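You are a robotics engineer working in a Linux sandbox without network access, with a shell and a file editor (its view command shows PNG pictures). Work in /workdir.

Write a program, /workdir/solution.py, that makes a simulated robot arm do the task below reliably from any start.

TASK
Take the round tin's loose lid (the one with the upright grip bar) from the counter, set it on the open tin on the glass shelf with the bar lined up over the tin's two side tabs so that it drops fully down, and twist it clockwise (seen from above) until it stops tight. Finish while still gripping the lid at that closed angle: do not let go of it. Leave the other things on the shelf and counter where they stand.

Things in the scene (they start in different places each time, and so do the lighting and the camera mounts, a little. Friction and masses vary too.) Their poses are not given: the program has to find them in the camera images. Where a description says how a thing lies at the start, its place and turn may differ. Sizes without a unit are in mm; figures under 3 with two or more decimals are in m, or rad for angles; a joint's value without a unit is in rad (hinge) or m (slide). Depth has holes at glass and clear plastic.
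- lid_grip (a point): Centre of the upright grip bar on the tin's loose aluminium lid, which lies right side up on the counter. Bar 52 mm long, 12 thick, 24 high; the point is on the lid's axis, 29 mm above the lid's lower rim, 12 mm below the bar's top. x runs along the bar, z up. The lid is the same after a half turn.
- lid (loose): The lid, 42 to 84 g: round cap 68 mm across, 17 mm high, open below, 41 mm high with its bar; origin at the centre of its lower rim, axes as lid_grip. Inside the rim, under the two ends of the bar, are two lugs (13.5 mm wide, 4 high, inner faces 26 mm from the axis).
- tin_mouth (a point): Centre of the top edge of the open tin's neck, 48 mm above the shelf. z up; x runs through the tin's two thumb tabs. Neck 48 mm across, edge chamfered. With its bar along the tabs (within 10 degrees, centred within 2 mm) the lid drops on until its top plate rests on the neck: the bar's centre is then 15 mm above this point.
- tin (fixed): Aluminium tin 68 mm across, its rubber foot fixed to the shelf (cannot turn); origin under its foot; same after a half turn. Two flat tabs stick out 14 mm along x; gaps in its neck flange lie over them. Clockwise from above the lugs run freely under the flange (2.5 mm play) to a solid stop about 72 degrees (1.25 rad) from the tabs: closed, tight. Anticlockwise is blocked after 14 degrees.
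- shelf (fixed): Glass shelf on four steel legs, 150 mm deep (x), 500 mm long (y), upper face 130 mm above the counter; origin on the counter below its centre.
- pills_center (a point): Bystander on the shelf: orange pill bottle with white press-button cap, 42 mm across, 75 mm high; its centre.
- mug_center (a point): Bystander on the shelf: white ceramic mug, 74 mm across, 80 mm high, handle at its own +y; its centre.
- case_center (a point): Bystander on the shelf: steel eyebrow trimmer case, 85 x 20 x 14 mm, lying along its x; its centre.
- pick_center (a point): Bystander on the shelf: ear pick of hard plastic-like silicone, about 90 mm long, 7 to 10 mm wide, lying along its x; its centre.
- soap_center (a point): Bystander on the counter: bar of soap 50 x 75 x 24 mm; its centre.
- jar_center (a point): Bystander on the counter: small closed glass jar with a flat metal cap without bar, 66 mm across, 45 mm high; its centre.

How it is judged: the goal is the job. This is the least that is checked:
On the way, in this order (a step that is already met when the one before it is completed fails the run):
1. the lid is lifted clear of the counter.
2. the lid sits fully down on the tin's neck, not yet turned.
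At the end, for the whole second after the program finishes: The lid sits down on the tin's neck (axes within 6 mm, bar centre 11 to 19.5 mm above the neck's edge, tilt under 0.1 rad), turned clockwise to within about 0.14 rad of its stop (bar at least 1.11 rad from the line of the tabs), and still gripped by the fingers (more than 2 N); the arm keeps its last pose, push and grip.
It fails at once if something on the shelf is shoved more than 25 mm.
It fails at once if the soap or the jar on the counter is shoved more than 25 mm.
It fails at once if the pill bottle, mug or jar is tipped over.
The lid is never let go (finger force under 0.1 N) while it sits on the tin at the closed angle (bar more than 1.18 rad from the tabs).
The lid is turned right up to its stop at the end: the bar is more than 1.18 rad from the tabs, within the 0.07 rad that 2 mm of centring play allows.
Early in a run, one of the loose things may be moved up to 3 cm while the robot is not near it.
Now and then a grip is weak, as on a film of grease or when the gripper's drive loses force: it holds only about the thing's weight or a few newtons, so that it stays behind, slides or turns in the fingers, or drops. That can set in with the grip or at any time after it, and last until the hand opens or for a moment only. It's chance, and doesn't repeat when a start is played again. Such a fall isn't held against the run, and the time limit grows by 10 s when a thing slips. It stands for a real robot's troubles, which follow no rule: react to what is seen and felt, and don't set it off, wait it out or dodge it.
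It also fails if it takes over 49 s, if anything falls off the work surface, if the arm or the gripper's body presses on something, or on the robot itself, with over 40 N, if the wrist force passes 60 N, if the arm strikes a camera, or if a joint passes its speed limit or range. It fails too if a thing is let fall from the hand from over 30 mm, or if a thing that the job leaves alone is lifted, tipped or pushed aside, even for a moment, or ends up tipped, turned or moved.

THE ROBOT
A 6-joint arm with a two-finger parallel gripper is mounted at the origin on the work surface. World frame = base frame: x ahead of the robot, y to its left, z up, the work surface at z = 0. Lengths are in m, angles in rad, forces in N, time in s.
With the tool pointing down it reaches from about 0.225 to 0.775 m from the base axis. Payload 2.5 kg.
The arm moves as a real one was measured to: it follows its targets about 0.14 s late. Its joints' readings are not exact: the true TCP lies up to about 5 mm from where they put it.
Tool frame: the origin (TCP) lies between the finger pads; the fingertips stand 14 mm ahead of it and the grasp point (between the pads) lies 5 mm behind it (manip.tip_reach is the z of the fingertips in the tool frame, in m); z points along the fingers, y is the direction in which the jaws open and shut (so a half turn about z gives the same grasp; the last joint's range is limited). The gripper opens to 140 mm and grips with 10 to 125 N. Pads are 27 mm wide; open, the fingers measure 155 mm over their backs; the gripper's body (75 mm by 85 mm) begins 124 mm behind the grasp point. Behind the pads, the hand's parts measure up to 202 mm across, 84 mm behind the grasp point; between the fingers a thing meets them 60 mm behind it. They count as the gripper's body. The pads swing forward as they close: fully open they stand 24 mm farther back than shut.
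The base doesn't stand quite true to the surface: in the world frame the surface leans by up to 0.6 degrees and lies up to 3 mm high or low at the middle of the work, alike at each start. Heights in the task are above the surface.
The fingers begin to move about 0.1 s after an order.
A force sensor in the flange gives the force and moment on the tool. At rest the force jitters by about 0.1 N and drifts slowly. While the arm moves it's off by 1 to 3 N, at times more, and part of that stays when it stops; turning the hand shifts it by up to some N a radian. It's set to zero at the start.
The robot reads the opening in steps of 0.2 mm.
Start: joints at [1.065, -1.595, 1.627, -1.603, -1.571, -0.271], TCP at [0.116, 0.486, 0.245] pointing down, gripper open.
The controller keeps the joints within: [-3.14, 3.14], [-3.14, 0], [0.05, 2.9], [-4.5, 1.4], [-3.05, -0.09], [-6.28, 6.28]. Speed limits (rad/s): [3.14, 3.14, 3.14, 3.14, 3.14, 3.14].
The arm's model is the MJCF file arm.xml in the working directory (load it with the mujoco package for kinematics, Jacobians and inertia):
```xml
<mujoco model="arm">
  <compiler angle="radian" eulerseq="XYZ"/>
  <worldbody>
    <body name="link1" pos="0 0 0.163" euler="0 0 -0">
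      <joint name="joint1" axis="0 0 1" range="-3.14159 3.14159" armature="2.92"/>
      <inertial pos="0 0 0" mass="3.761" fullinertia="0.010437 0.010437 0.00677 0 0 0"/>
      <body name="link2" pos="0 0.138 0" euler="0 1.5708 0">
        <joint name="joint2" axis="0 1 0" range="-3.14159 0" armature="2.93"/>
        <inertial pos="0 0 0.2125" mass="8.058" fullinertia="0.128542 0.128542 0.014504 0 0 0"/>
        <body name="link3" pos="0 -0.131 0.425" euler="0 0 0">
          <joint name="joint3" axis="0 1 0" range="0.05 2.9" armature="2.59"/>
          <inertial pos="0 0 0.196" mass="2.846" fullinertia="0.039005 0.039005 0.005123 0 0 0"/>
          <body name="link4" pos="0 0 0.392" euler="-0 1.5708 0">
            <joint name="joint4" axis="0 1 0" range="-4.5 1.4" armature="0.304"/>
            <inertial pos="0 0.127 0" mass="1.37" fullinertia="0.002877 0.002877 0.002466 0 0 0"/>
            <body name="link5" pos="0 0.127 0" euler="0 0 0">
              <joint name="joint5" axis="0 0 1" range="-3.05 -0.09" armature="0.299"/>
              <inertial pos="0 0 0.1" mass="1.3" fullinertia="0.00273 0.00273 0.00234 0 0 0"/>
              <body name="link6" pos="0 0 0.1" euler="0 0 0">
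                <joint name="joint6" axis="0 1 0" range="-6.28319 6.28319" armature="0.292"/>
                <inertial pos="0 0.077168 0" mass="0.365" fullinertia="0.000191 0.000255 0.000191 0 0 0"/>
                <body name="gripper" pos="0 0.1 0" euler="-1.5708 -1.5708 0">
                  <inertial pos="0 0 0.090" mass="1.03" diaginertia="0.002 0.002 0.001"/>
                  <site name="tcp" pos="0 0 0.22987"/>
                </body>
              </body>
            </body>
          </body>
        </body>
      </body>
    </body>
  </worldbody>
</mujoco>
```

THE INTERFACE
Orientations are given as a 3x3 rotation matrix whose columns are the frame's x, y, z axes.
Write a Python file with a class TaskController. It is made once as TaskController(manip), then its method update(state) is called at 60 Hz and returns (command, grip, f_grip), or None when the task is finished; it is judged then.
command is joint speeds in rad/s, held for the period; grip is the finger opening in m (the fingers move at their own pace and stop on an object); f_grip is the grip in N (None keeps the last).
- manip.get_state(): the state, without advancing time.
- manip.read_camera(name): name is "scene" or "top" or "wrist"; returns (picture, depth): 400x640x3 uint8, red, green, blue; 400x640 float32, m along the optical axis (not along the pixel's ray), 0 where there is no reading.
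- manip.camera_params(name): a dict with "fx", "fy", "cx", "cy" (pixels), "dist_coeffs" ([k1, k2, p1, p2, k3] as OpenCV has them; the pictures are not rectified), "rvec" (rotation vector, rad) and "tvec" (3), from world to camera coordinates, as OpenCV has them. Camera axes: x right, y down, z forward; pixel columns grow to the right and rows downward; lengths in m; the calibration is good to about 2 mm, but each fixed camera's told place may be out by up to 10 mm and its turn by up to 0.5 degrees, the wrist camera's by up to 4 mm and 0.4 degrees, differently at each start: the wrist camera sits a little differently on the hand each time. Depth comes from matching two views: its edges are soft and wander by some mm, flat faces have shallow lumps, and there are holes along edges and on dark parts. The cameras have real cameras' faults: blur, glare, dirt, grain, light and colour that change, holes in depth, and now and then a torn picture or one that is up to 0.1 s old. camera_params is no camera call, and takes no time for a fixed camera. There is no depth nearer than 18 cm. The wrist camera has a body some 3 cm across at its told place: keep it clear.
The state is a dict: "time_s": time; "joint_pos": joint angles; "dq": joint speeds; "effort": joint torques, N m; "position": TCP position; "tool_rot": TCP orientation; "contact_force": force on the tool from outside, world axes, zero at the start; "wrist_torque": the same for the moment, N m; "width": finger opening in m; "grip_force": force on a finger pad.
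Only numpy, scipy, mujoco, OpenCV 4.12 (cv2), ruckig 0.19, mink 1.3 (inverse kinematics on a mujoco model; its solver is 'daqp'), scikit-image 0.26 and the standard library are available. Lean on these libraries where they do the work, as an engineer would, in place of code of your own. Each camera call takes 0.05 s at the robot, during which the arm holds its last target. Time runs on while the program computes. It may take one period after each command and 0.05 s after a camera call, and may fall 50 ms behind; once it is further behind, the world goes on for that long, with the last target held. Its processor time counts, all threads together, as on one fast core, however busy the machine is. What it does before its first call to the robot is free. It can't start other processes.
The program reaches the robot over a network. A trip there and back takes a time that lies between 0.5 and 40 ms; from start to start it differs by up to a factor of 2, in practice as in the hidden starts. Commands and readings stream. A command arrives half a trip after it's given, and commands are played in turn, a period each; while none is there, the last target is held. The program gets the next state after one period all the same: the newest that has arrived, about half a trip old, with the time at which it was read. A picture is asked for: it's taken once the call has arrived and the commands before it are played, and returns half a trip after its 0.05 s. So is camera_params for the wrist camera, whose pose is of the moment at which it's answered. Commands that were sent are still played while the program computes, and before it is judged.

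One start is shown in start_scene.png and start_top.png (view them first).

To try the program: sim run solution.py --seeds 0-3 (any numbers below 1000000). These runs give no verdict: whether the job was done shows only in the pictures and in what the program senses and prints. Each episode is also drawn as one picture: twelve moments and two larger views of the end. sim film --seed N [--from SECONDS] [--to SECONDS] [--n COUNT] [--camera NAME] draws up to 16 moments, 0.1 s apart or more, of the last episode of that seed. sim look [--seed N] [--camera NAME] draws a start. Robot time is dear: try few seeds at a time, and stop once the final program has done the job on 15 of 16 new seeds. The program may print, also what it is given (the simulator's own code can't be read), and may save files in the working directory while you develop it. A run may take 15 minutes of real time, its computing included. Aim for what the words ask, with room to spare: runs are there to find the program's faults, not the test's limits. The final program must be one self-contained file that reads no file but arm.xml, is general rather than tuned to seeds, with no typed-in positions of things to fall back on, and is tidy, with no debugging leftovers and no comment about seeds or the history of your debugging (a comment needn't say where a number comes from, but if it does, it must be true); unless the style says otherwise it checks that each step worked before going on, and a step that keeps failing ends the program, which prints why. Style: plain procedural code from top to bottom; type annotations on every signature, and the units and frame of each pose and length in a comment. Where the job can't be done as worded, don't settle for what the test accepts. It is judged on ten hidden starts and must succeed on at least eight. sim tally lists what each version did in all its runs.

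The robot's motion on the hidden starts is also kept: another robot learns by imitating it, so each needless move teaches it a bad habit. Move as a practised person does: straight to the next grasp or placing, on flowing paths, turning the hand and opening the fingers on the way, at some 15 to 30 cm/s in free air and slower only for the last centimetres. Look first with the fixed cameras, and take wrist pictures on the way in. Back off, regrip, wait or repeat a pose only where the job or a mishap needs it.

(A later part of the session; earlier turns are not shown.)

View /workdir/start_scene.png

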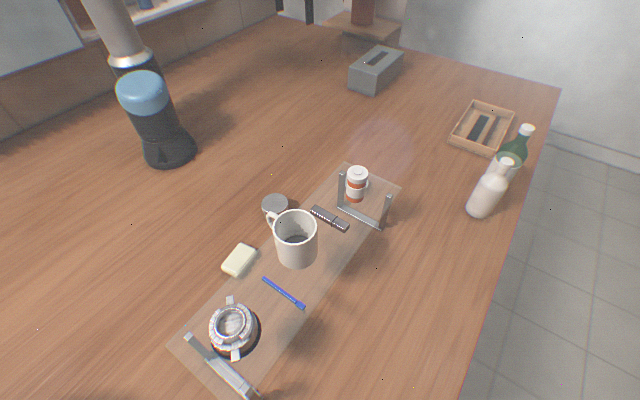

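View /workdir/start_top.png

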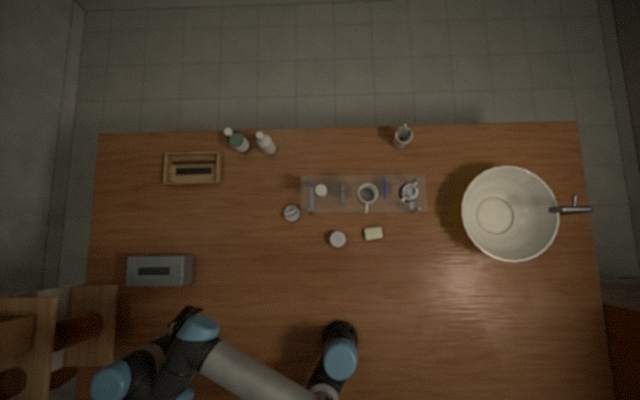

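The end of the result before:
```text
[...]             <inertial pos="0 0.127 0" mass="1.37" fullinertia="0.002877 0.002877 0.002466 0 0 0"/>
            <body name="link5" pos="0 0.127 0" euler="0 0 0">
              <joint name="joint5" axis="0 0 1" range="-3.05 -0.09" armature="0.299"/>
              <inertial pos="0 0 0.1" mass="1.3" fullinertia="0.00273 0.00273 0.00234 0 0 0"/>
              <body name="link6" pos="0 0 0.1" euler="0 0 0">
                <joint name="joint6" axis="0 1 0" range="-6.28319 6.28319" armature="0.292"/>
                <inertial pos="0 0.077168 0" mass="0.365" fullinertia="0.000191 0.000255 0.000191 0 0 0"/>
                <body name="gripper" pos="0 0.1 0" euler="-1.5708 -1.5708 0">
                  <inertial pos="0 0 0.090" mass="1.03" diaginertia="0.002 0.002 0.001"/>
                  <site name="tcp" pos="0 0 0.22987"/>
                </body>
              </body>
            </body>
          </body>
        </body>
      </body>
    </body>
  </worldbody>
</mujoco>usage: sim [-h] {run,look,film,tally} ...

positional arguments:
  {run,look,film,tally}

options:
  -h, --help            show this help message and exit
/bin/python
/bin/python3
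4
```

```bash
cd /workdir; for c in run look film tally; do sim $c --help; done; ls pics; sim tally; python -c "import matplotlib; print(matplotlib.__version__)"; python --version
```

```text
usage: sim run [-h] [--seeds SEEDS] [--film] program

positional arguments:
  program

options:
  -h, --help     show this help message and exit
  --seeds SEEDS
  --film
usage: sim look [-h] [--seed SEED] [--camera CAMERA]

options:
  -h, --help       show this help message and exit
  --seed SEED
  --camera CAMERA
usage: sim film [-h] [--seed SEED] [--from START] [--to STOP] [--n N]
                [--camera CAMERA]

options:
  -h, --help       show this help message and exit
  --seed SEED
  --from START
  --to STOP
  --n N
  --camera CAMERA
usage: sim tally [-h] [program]

positional arguments:
  program

options:
  -h, --help  show this help message and exit
no runs yet
Python 3.13.15
Traceback (most recent call last):
  File "<string>", line 1, in <module>
    import matplotlib; print(matplotlib.__version__)
    ^^^^^^^^^^^^^^^^^
ModuleNotFoundError: No module named 'matplotlib'
```

```bash
cd /workdir; for s in 0 1 2 3 4 5; do for c in scene top; do sim look --seed $s --camera $c; done; done; sim look --seed 0 --camera wrist; ls pics
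```

```text
picture: /workdir/pics/look_1.png
picture: /workdir/pics/look_2.png
picture: /workdir/pics/look_3.png
picture: /workdir/pics/look_4.png
picture: /workdir/pics/look_5.png
picture: /workdir/pics/look_6.png
picture: /workdir/pics/look_7.png
picture: /workdir/pics/look_8.png
picture: /workdir/pics/look_9.png
picture: /workdir/pics/look_10.png
picture: /workdir/pics/look_11.png
picture: /workdir/pics/look_12.png
picture: /workdir/pics/look_13.png
look_1.png
look_10.png
look_11.png
look_12.png
look_13.png
look_2.png
look_3.png
look_4.png
look_5.png
look_6.png
look_7.png
look_8.png
look_9.png
```

```bash
cd /workdir; python -c "
import cv2,numpy as np
im=[cv2.imread(f'pics/look_{i}.png') for i in range(1,14)]
print(im[0].shape)
cv2.imwrite('a.png',np.vstack([np.hstack(im[i:i+2]) for i in (0,2,4)]))
cv2.imwrite('b.png',np.vstack([np.hstack(im[i:i+2]) for i in (6,8,10)]))
"
```

View /workdir/a.png

View /workdir/b.png

View /workdir/pics/look_13.png

```text
(400, 640, 3)
```

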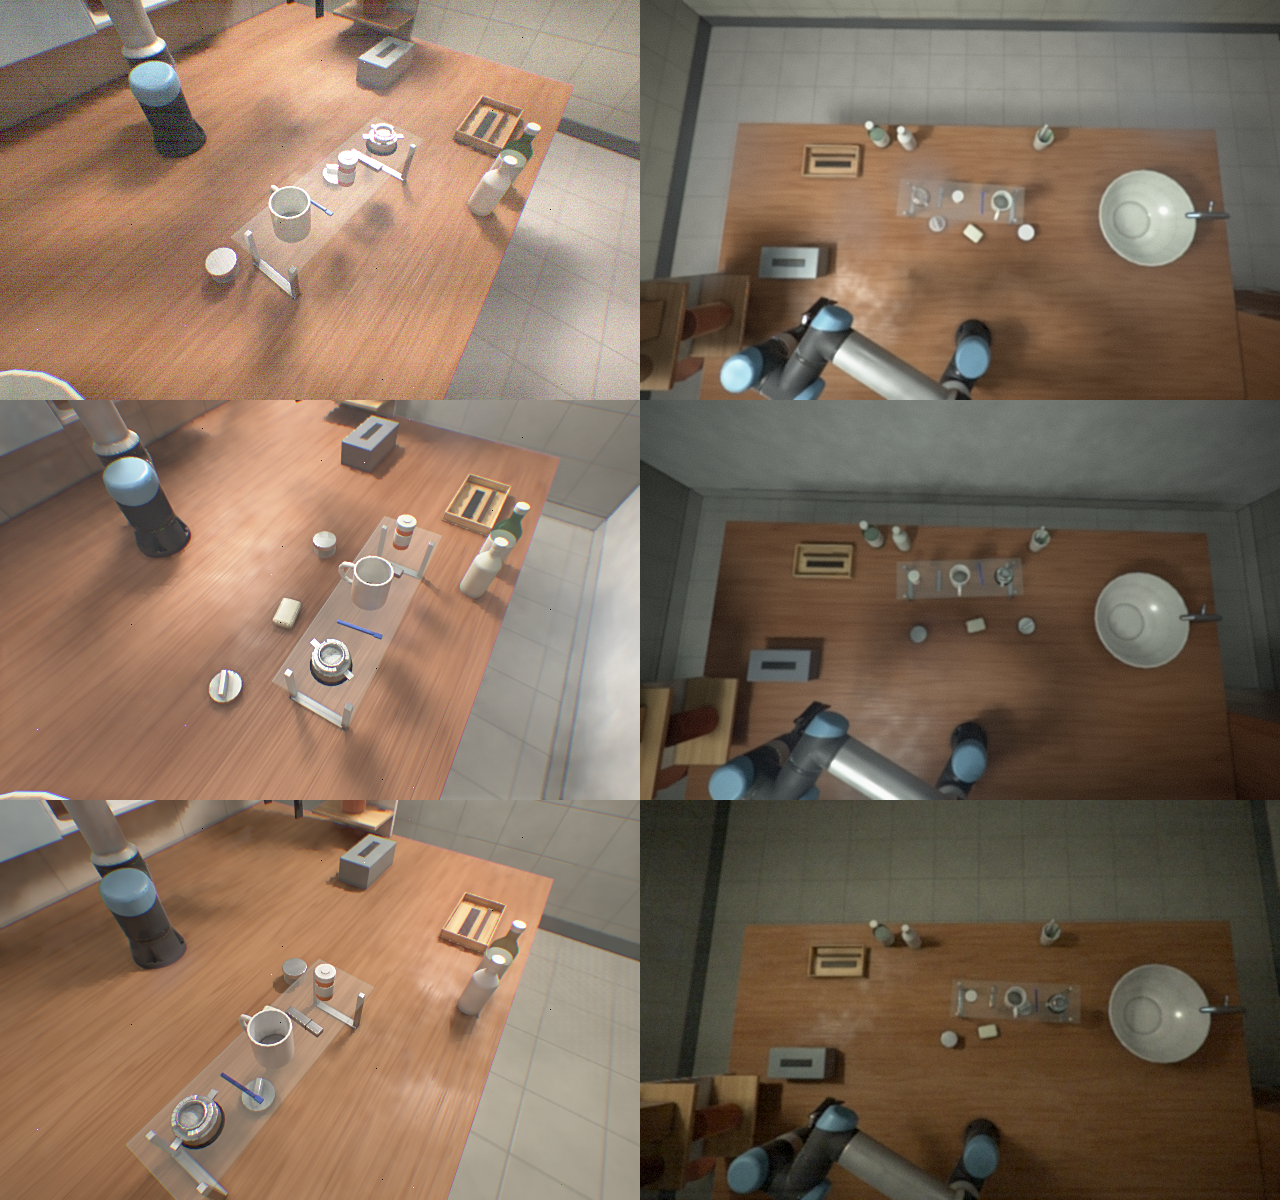

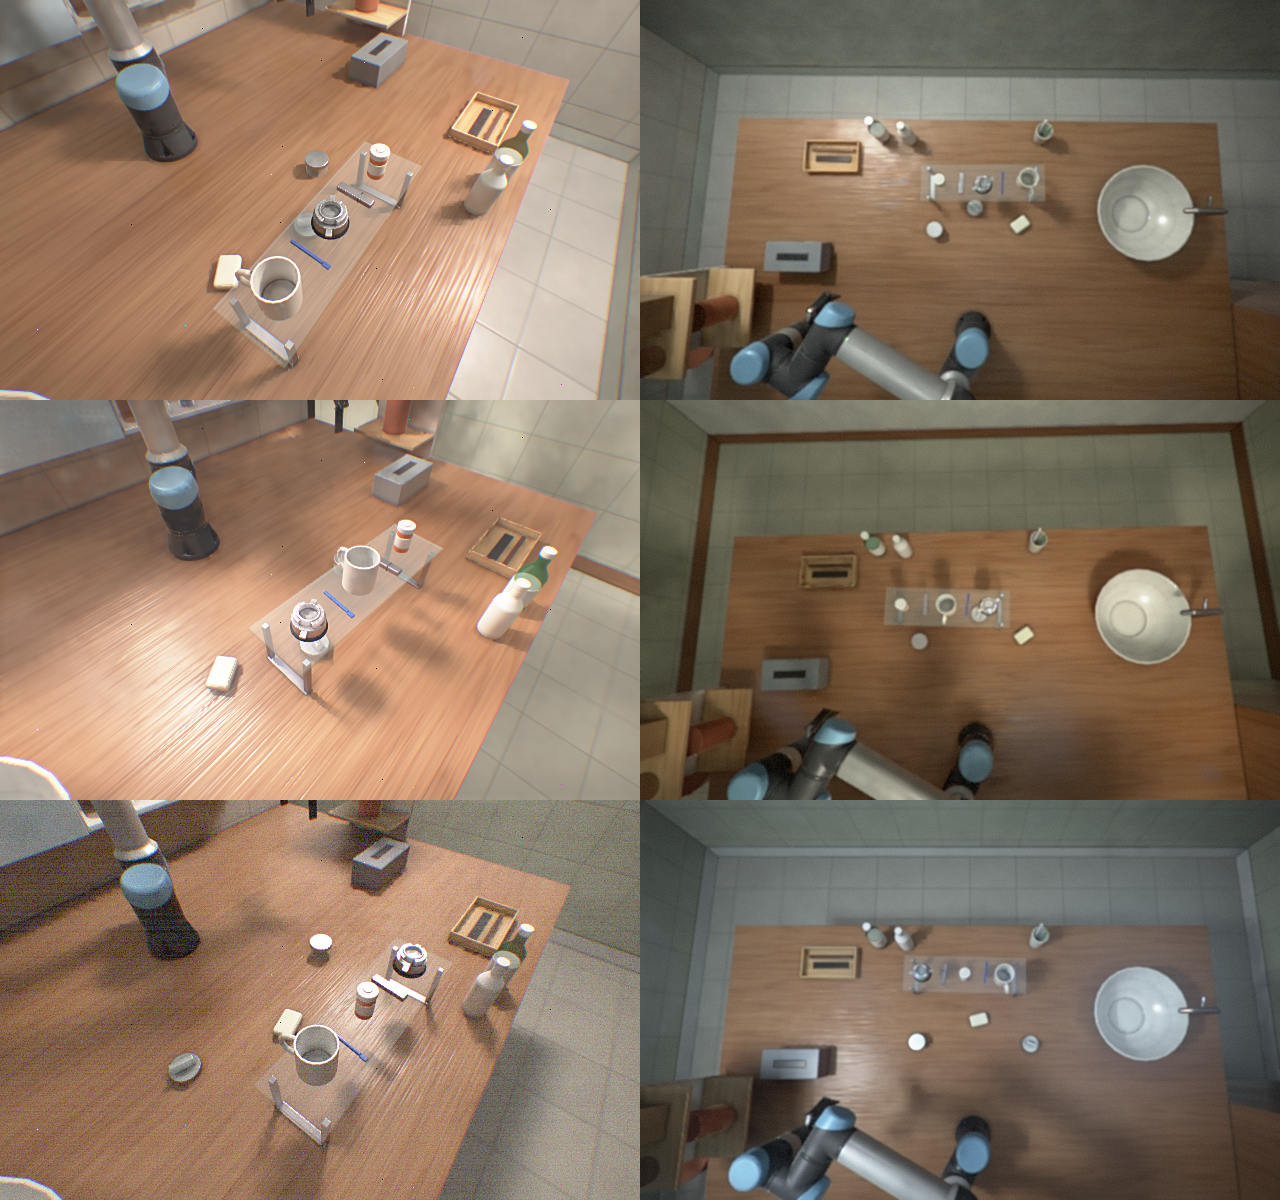

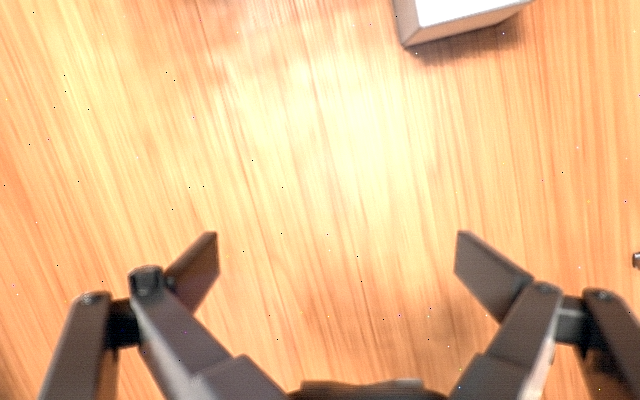

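```bash
cd /workdir; mkdir -p data; cat > cap.py <<'E'
import numpy as np, pickle, time, os
class TaskController:
    def __init__(s, manip):
        s.m=manip
        d={'state':manip.get_state(),'tip':manip.tip_reach}
        for c in ('scene','top','wrist'):
            d[c]=[manip.read_camera(c) for _ in range(2 if c!='wrist' else 1)]; d[c+'_p']=manip.camera_params(c)
        n=len([f for f in os.listdir('data') if f.startswith('cap')])
        pickle.dump(d,open(f'data/cap{n}.pkl','wb'))
        print(n,[a for a in dir(manip) if not a.startswith('_')])
        if n==0:
            print(d['state'],d['tip'],[d[c+'_p'] for c in ('scene','top','wrist')])
    def update(s,st): return None
E
time sim run cap.py --seeds 0-0; ls data pics
```

```text
seed 0: ran (1.59 s)
  peaks (forces smoothed over 0.04 s; joint_speed as a share of its limit): {'wrist_N': 0.04, 'joint_speed': 0.0}
  printed:
    0 ['IKError', 'camera_params', 'get_state', 'read_camera', 'tip_reach']
    {'time_s': 0.0, 'joint_pos': array([ 1.0647  , -1.5945  ,  1.6272  , -1.6035  , -1.5708  , -0.271308]), 'dq': array([ 0.00081397, -0.00040662, -0.00138786,  0.00067987, -0.00100276,
            0.0003678 ]), 'effort': array([-1.96730630e-01, -2.20629416e+01, -2.37489283e+01, -2.67090546e+00,
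           -2.58018642e-03,  1.40665435e-03]), 'position': array([0.11631989, 0.48629014, 0.24519886]), 'tool_rot': array([[ 2.32637125e-01,  9.72563606e-01,  4.99339235e-06],
           [ 9.72563606e-01, -2.32637125e-01,  1.43209786e-06],
           [ 2.55445470e-06,  4.52323254e-06, -1.00000000e+00]]), 'contact_force': array([0., 0., 0.]), 'wrist_torque': array([-8.64900026e-05, -1.21694197e-03,  7.36140852e-04]), 'grip_force': 0.0, 'width': 0.139944} 0.014 [{'fx': 306.4, 'fy': 306.4, 'cx': 319.5, 'cy': 199.5, 'dist_coeffs': array([0., 0., 0., 0., 0.]), 'rvec': array([ 2.35600564,  0.77821233, -0.28356521]), 'tvec': array([-0.42974347, -0.17302823,  0.96924174])}, {'fx': 289.3555555555556, 'fy': 289.3555555555556, 'cx': 334.23333333333335, 'cy': 202.5888888888889, 'dist_coeffs': array([0., 0., 0., 0., 0.]), 'rvec': array([ 2.16169454, -2.1431097 ,  0.15614934]), 'tvec': array([-0.00299116,  0.56201692,  1.20614055])}, {'fx': 359.06666666666666, 'fy': 358.73333333333335, 'cx': 320.3333333333333, 'cy': 201.28333333333333, 'dist_coeffs': array([-0.05332,  0.06138, -0.0001 ,  0.00027, -0.02009]), 'rvec': array([-2.90218402,  0.3415489 ,  0.03734385]), 'tvec': array([0.00911401, 0.46057451, 0.56905014])}]
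1 run
data:
cap0.pkl

pics:
look_1.png
look_10.png
look_11.png
look_12.png
look_13.png
look_2.png
look_3.png
look_4.png
look_5.png
look_6.png
look_7.png
look_8.png
look_9.png

real	0m4.948s
user	0m0.029s
sys	0m0.000s
```

```bash
cd /workdir; sed -i "s/n=len(.*/n=int(open('data\/n').read()); open('data\/n','w').write(str(n+1))/" cap.py; echo 1 > data/n; for s in 1 2 3 4 5 6 7 8 9 10 11; do sim run cap.py --seeds $s | grep -v peaks|head -3|tr '\n' ' '; echo; done
cat > ut.py <<'E'
import numpy as np, cv2, pickle
def cam(p):
    R=cv2.Rodrigues(np.array(p['rvec'],float))[0]; t=np.array(p['tvec']); K=np.array([[p['fx'],0,p['cx']],[0,p['fy'],p['cy']],[0,0,1]])
    return R,t,K,np.array(p['dist_coeffs'])
def cloud(d,p):
    R,t,K,D=cam(p); v,u=np.mgrid[:400,:640]
    n=cv2.undistortPoints(np.stack([u,v],-1).reshape(-1,1,2).astype(np.float32),K,D).reshape(400,640,2)
    P=np.dstack([n,np.ones((400,640))])*d[...,None]
    return (P-t)@R
def col(z,lo,hi,valid):
    c=cv2.applyColorMap(np.clip((z-lo)/(hi-lo)*255,0,255).astype(np.uint8),cv2.COLORMAP_TURBO); c[~valid]=0; return c
E
python -c "
from ut import *
rows=[]
for n in range(4):
    d=pickle.load(open(f'data/cap{n}.pkl','rb')); r=[]
    for c in ('scene','top'):
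        R,t,K,D=cam(d[c+'_p']); print(n,c,-R.T@t)
        dep=d[c][0][1]; P=cloud(dep,d[c+'_p']); r.append(col(P[...,2],-0.03,0.22,dep>0))
    R,t,K,D=cam(d['wrist_p']); s=d['state']; print(s['tool_rot'].T@(-R.T@t-s['position']),'\n',s['tool_rot'].T@R.T)
    rows.append(np.hstack(r))
cv2.imwrite('a.png',np.vstack(rows))
"
```

View /workdir/a.png

```text
seed 1: ran (1.58 s)   printed:     1 ['IKError', 'camera_params', 'get_state', 'read_camera', 'tip_reach'] 
seed 2: ran (1.59 s)   printed:     2 ['IKError', 'camera_params', 'get_state', 'read_camera', 'tip_reach'] 
seed 3: ran (1.59 s)   printed:     3 ['IKError', 'camera_params', 'get_state', 'read_camera', 'tip_reach'] 
seed 4: ran (1.6 s)   printed:     4 ['IKError', 'camera_params', 'get_state', 'read_camera', 'tip_reach'] 
seed 5: ran (1.58 s)   printed:     5 ['IKError', 'camera_params', 'get_state', 'read_camera', 'tip_reach'] 
seed 6: ran (1.6 s)   printed:     6 ['IKError', 'camera_params', 'get_state', 'read_camera', 'tip_reach'] 
seed 7: ran (1.58 s)   printed:     7 ['IKError', 'camera_params', 'get_state', 'read_camera', 'tip_reach'] 
seed 8: ran (1.6 s)   printed:     8 ['IKError', 'camera_params', 'get_state', 'read_camera', 'tip_reach'] 
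seed 9: ran (1.59 s)   printed:     9 ['IKError', 'camera_params', 'get_state', 'read_camera', 'tip_reach'] 
seed 10: ran (1.59 s)   printed:     10 ['IKError', 'camera_params', 'get_state', 'read_camera', 'tip_reach'] 
seed 11: ran (1.59 s)   printed:     11 ['IKError', 'camera_params', 'get_state', 'read_camera', 'tip_reach'] 
0 scene [ 0.79264948 -0.33891067  0.64101024]
0 top [0.38990456 0.00882783 1.27221991]
[ 0.07392625 -0.0095664  -0.20926558] 
 [[ 5.28989289e-04 -9.75761230e-01 -2.18837250e-01]
 [ 9.99999807e-01  4.44747352e-04  4.34212933e-04]
 [-3.26360859e-04 -2.18837437e-01  9.75761277e-01]]
1 scene [ 0.77850904 -0.31701816  0.63755398]
1 top [0.38418148 0.03086445 1.25081292]
[ 0.07392624 -0.00956989 -0.20926894] 
 [[ 5.41412499e-04 -9.75761217e-01 -2.18837280e-01]
 [ 9.99999800e-01  4.56849494e-04  4.37020476e-04]
 [-3.26451931e-04 -2.18837473e-01  9.75761269e-01]]
2 scene [ 0.76382878 -0.30951582  0.63154738]
2 top [3.85543922e-01 3.33536065e-04 1.25673315e+00]
[ 0.0739212  -0.00957425 -0.20927178] 
 [[ 5.40989287e-04 -9.75761225e-01 -2.18837245e-01]
 [ 9.99999800e-01  4.56456487e-04  4.36838980e-04]
 [-3.26360859e-04 -2.18837437e-01  9.75761277e-01]]
3 scene [ 0.78214333 -0.30881618  0.63239709]
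3 top [ 0.41418671 -0.00270893  1.28864013]
[ 0.07392503 -0.00956941 -0.20926765] 
 [[ 5.41170397e-04 -9.75761197e-01 -2.18837370e-01]
 [ 9.99999800e-01  4.56611722e-04  4.36974219e-04]
 [-3.26458778e-04 -2.18837563e-01  9.75761249e-01]]
```

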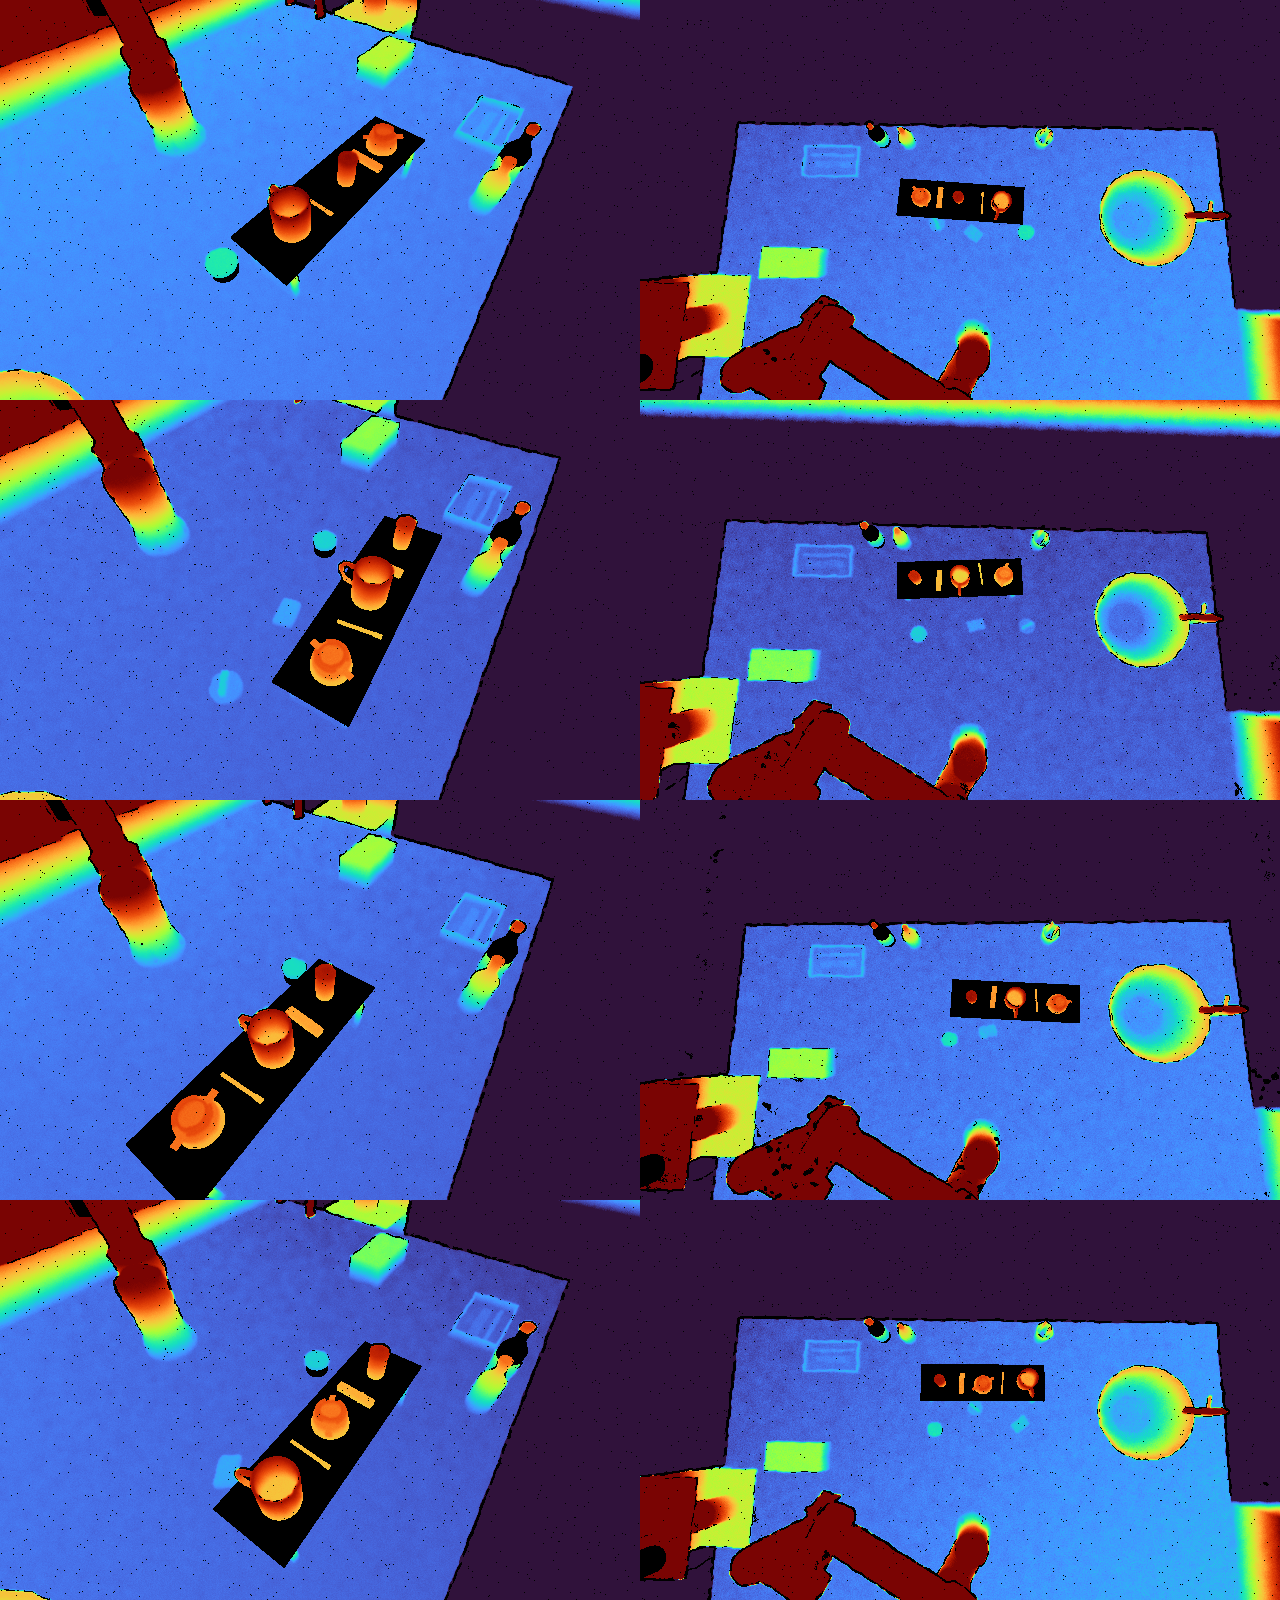

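```bash
cd /workdir; cat >> ut.py <<'E'
def proj(P,p):
    R,t,K,D=cam(p); return cv2.projectPoints(P.reshape(-1,3).astype(float),np.array(p['rvec']),t,K,D)[0].reshape(P.shape[:-1]+(2,))
def ortho(im,p,z,x0=0.25,x1=0.75,y0=-0.42,y1=0.42,res=0.0015,interp=cv2.INTER_CUBIC):
    X,Y=np.meshgrid(np.arange(x1,x0,-res),np.arange(y1,y0,-res),indexing='ij')
    uv=proj(np.dstack([X,Y,np.full_like(X,z)]),p).astype(np.float32)
    return cv2.remap(im,uv[...,0],uv[...,1],interp)
E
python -c "
from ut import *
rows=[]
for n in range(12):
    d=pickle.load(open(f'data/cap{n}.pkl','rb')); r=[]
    h=ortho((d['top'][0][1]==0).astype(np.uint8),d['top_p'],0.13,interp=0)
    h=cv2.morphologyEx(h,cv2.MORPH_OPEN,np.ones((7,7)))
    cs=cv2.findContours(h,0,1)[0]; c=max(cs,key=cv2.contourArea); rect=cv2.minAreaRect(c); print(n,0.75-rect[0][1]*.0015,.42-rect[0][0]*.0015,np.array(rect[1])*1.5,rect[2])
    for c in ('scene','top'):
        o=ortho(d[c][0][0][...,::-1].copy(),d[c+'_p'],0.017); o=cv2.convertScaleAbs(o,alpha=130/o.mean())
        cv2.polylines(o,[cv2.boxPoints(rect).astype(int)],True,(0,255,0)); cv2.putText(o,str(n),(5,20),0,.7,(255,255,255),2); r.append(o)
    rows.append(np.hstack(r))
cv2.imwrite('a.png',np.vstack(rows[:4]));cv2.imwrite('b.png',np.vstack(rows[4:8]));cv2.imwrite('c.png',np.vstack(rows[8:]))
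"
```

View /workdir/a.png

View /workdir/b.png

View /workdir/c.png

```text
0 0.5564279022216797 0.056851913452148406 [504.302948   154.02401733] 3.708428382873535
1 0.6439659919738769 0.05781497955322262 [152.5190506  496.28434753] 86.94129943847656
2 0.5516197814941406 -0.12960099792480467 [505.13511658 154.68115997] 2.9609358310699463
3 0.6129627227783203 -0.037345596313476614 [151.7027092  505.66017151] 89.11176300048828
4 0.5462532577514648 0.10297748565673825 [498.89176941 152.64717865] 3.066485643386841
5 0.6578755016326905 0.03212333679199214 [499.1809845  153.11240387] 1.7740808725357056
6 0.68325 0.05624999999999997 [133.5 499.5] 90.0
7 0.5666985969543457 0.11397166442871093 [500.89768982 153.34951401] 1.514073371887207
8 0.6862500114440918 -0.04725004577636721 [127.49997711 415.49990845] 90.0
9 0.68025 0.006749999999999978 [139.5 505.5] 90.0
10 0.565654037475586 -0.08944720458984373 [500.96781921 153.49966049] 2.2457425594329834
11 0.5442990188598633 0.1203181457519531 [501.49081421 152.9686203 ] 3.1548430919647217
```

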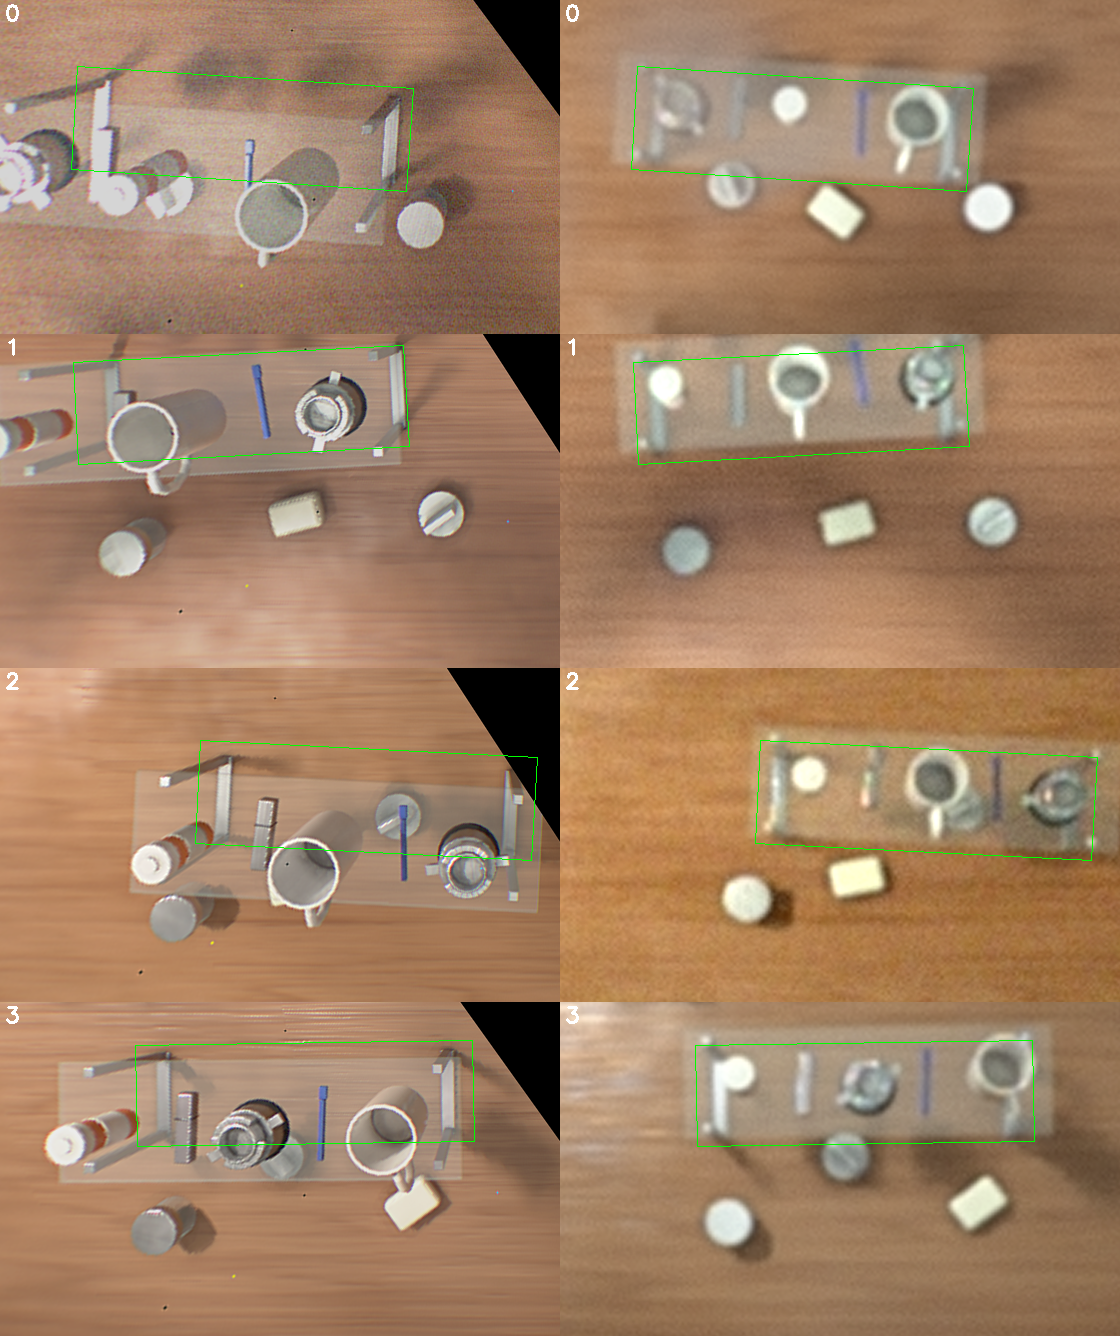

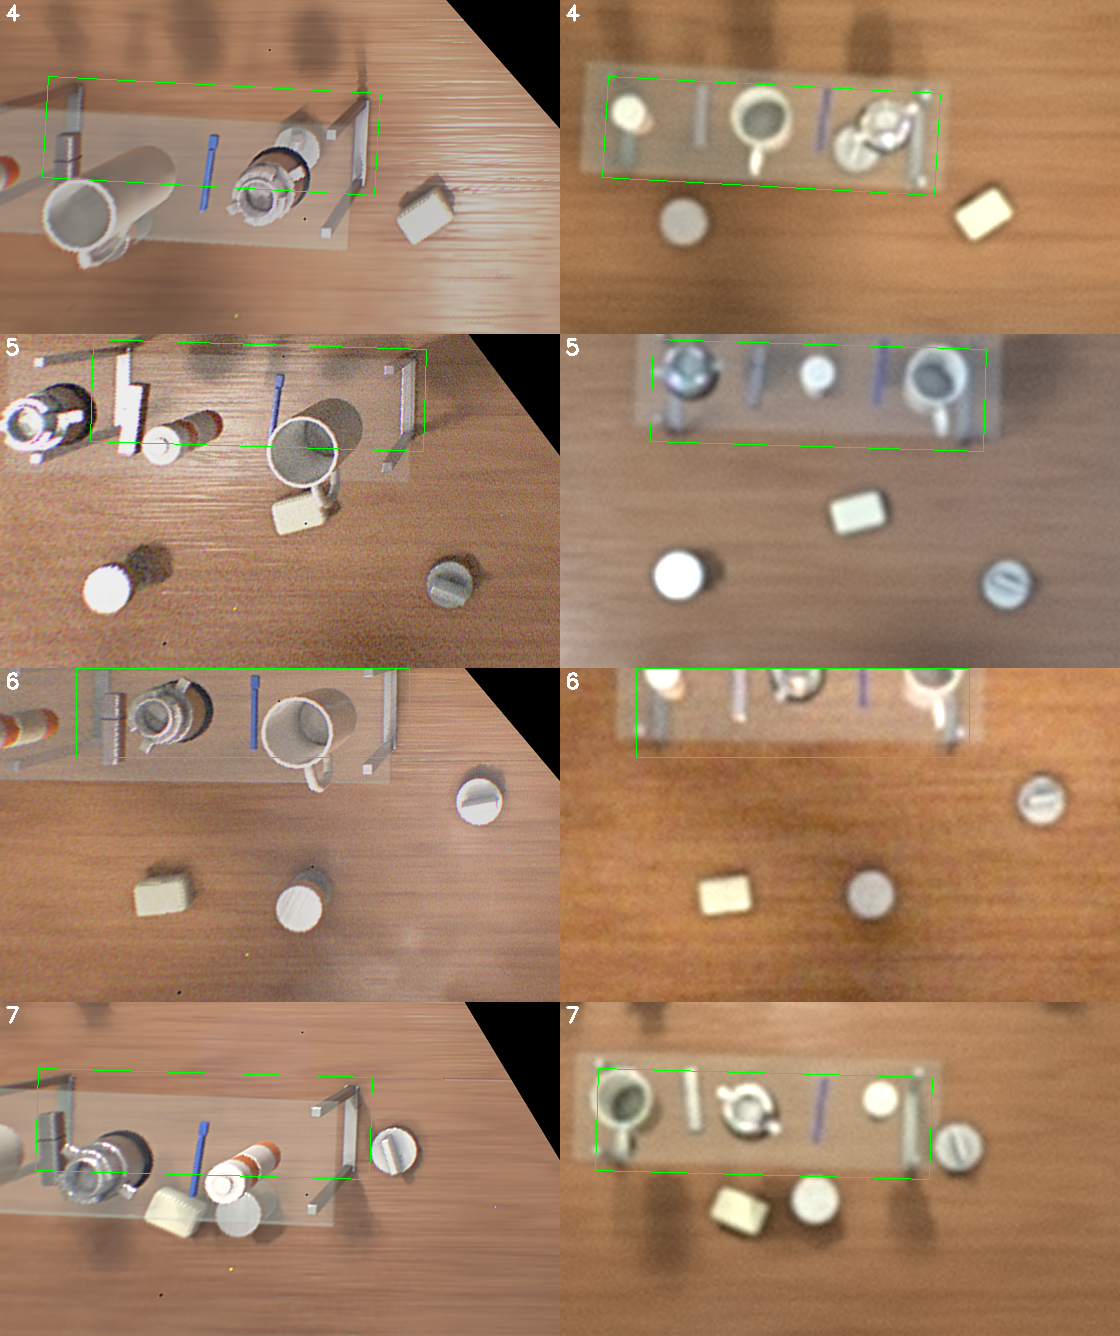

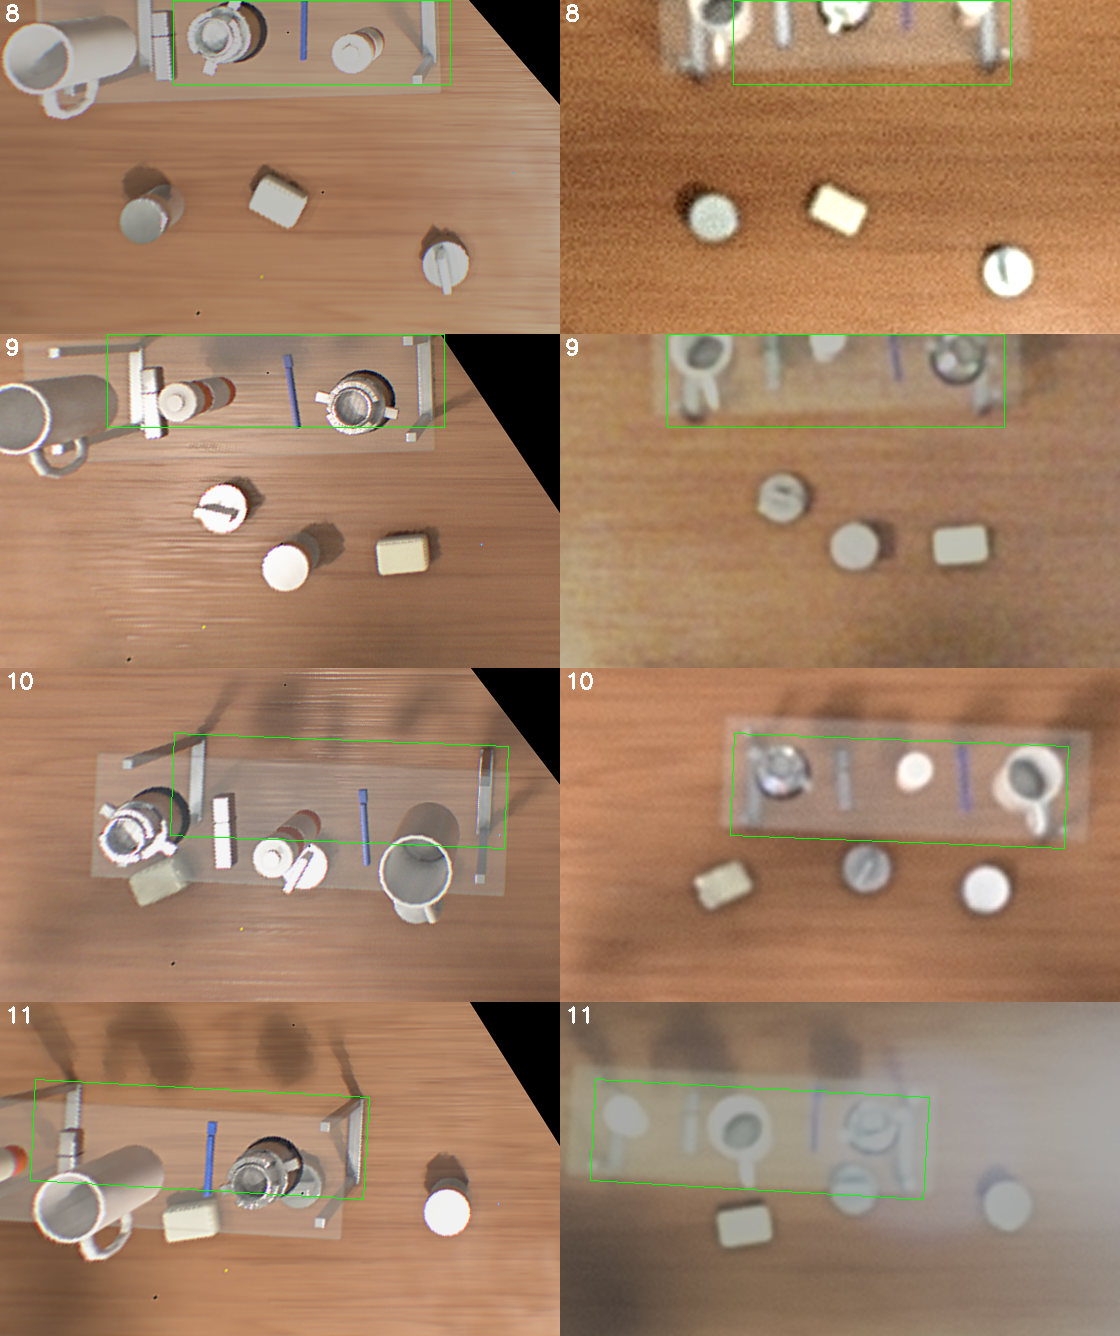

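```bash
cd /workdir; cat > base.py <<'E'
import numpy as np, mujoco, cv2, pickle
from scipy.spatial.transform import Rotation as Rot
M=mujoco.MjModel.from_xml_path('arm.xml'); D=mujoco.MjData(M); DT=1/60
def rot(p): return Rot.from_euler('ZYX',p[3:6]).as_matrix()@np.diag([1.,-1,-1])
def fk(q):
    D.qpos[:]=q; mujoco.mj_kinematics(M,D); mujoco.mj_comPos(M,D); return D.site_xpos[0].copy(),D.site_xmat[0].reshape(3,3).copy()
def ik(p,q):
    R=rot(p); J=np.zeros((6,6)); q=q.copy()
    for _ in range(30):
        x,r=fk(q); e=np.r_[p[:3]-x,Rot.from_matrix(R@r.T).as_rotvec()]
        if abs(e).max()<1e-6: break
        mujoco.mj_jacSite(M,D,J[:3],J[3:],0); s=np.linalg.solve(J,e); q+=s*min(1,0.5/abs(s).max())
    return q
class Base:
    def __init__(s,m):
        s.m=m; s.st=m.get_state(); s.q=s.st['joint_pos'].copy(); x,R=fk(s.q)
        s.p=np.r_[x,Rot.from_matrix(R@np.diag([1.,-1,-1])).as_euler('ZYX')]; s.w=.14; s.f=40; s.log=[]; s.pics={}; s.g=s.run()
    def update(s,st):
        s.st=st; s.log.append((dict(st),s.p.copy(),s.q.copy()))
        c=next(s.g,None)
        if c is None: pickle.dump((s.log,s.pics),open(s.out,'wb'))
        return c
    def step(s,p):
        q=ik(p,s.q); c=(q-s.q)/DT; s.q=q; s.p=np.array(p); return (c,s.w,s.f)
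    def go(s,p,T):
        a=s.p.copy(); p=np.r_[p,np.zeros(6-len(p))]; n=int(T*60)
        for i in range(1,n+1):
            u=i/n; yield s.step(a+(p-a)*u**3*(10-15*u+6*u*u))
    def wait(s,T):
        for i in range(int(T*60)): yield s.step(s.p)
    def snap(s,name,c):
        t0=s.m.get_state(); im,d=s.m.read_camera(c); t1=s.m.get_state(); s.pics[name]=(im,d,s.m.camera_params(c),t1,t0)
E
cat base.py > e1.py; cat >> e1.py <<'E'
class TaskController(Base):
    out='data/e1.pkl'
    def run(s):
        s.w=.035
        yield from s.go([.5,-.05,.36,1.1],2.5); yield from s.wait(.4); s.snap('g1','scene')
        yield from s.go([.55,-.08,.36,-.47],1.5); yield from s.wait(.4); s.snap('g2','scene')
        s.w=.075; yield from s.wait(.7); s.snap('g3','scene'); s.w=.035
        yield from s.go([.60,-.12,.25,0],1.2); yield from s.wait(.4); s.snap('t1','wrist'); s.snap('t2','wrist')
        yield from s.go([.60,-.12,.25,0,-.8],1.5); yield from s.wait(.4); s.snap('t3','wrist')
        yield from s.go([.45,-.24,.25,-.9,0],1.5)
        yield from s.go([.47,-.24,.10,-.9,0],1.2); yield from s.wait(.4); s.snap('l1','wrist');s.snap('l2','wrist')
        s.w=0; yield from s.wait(.7); s.snap('l3','wrist')
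E
sim run e1.py --seeds 1; python -c "
from ut import *
log,pics=pickle.load(open('data/e1.pkl','rb'))
rows=[]
for k in ('g1','g2','t1','t3','l1','l3'):
    im,d,p,s,s0=pics[k]; P=cloud(d,p); print(k,s['time_s']-s0['time_s'])
    lo,hi={'g':(0.3,.6),'t':(.12,.2),'l':(-.01,.06)}[k[0]]
    rows.append(np.hstack([im[...,::-1],col(P[...,2],lo,hi,d>0)]))
cv2.imwrite('a.png',np.vstack(rows[:3]));cv2.imwrite('b.png',np.vstack(rows[3:]))
"
```

View /workdir/a.png

View /workdir/b.png

```text
seed 1: ran (14.67 s)
  peaks (forces smoothed over 0.04 s; joint_speed as a share of its limit): {'wrist_N': 0.85, 'joint_speed': 0.6}
seed 1 drawn, picture: /workdir/pics/film_13_1.png
1 run
g1 0.06669999999999998
g2 0.05830000000000002
t1 0.06669999999999998
t3 0.058400000000000674
l1 0.05830000000000091
l3 0.0666999999999991
```

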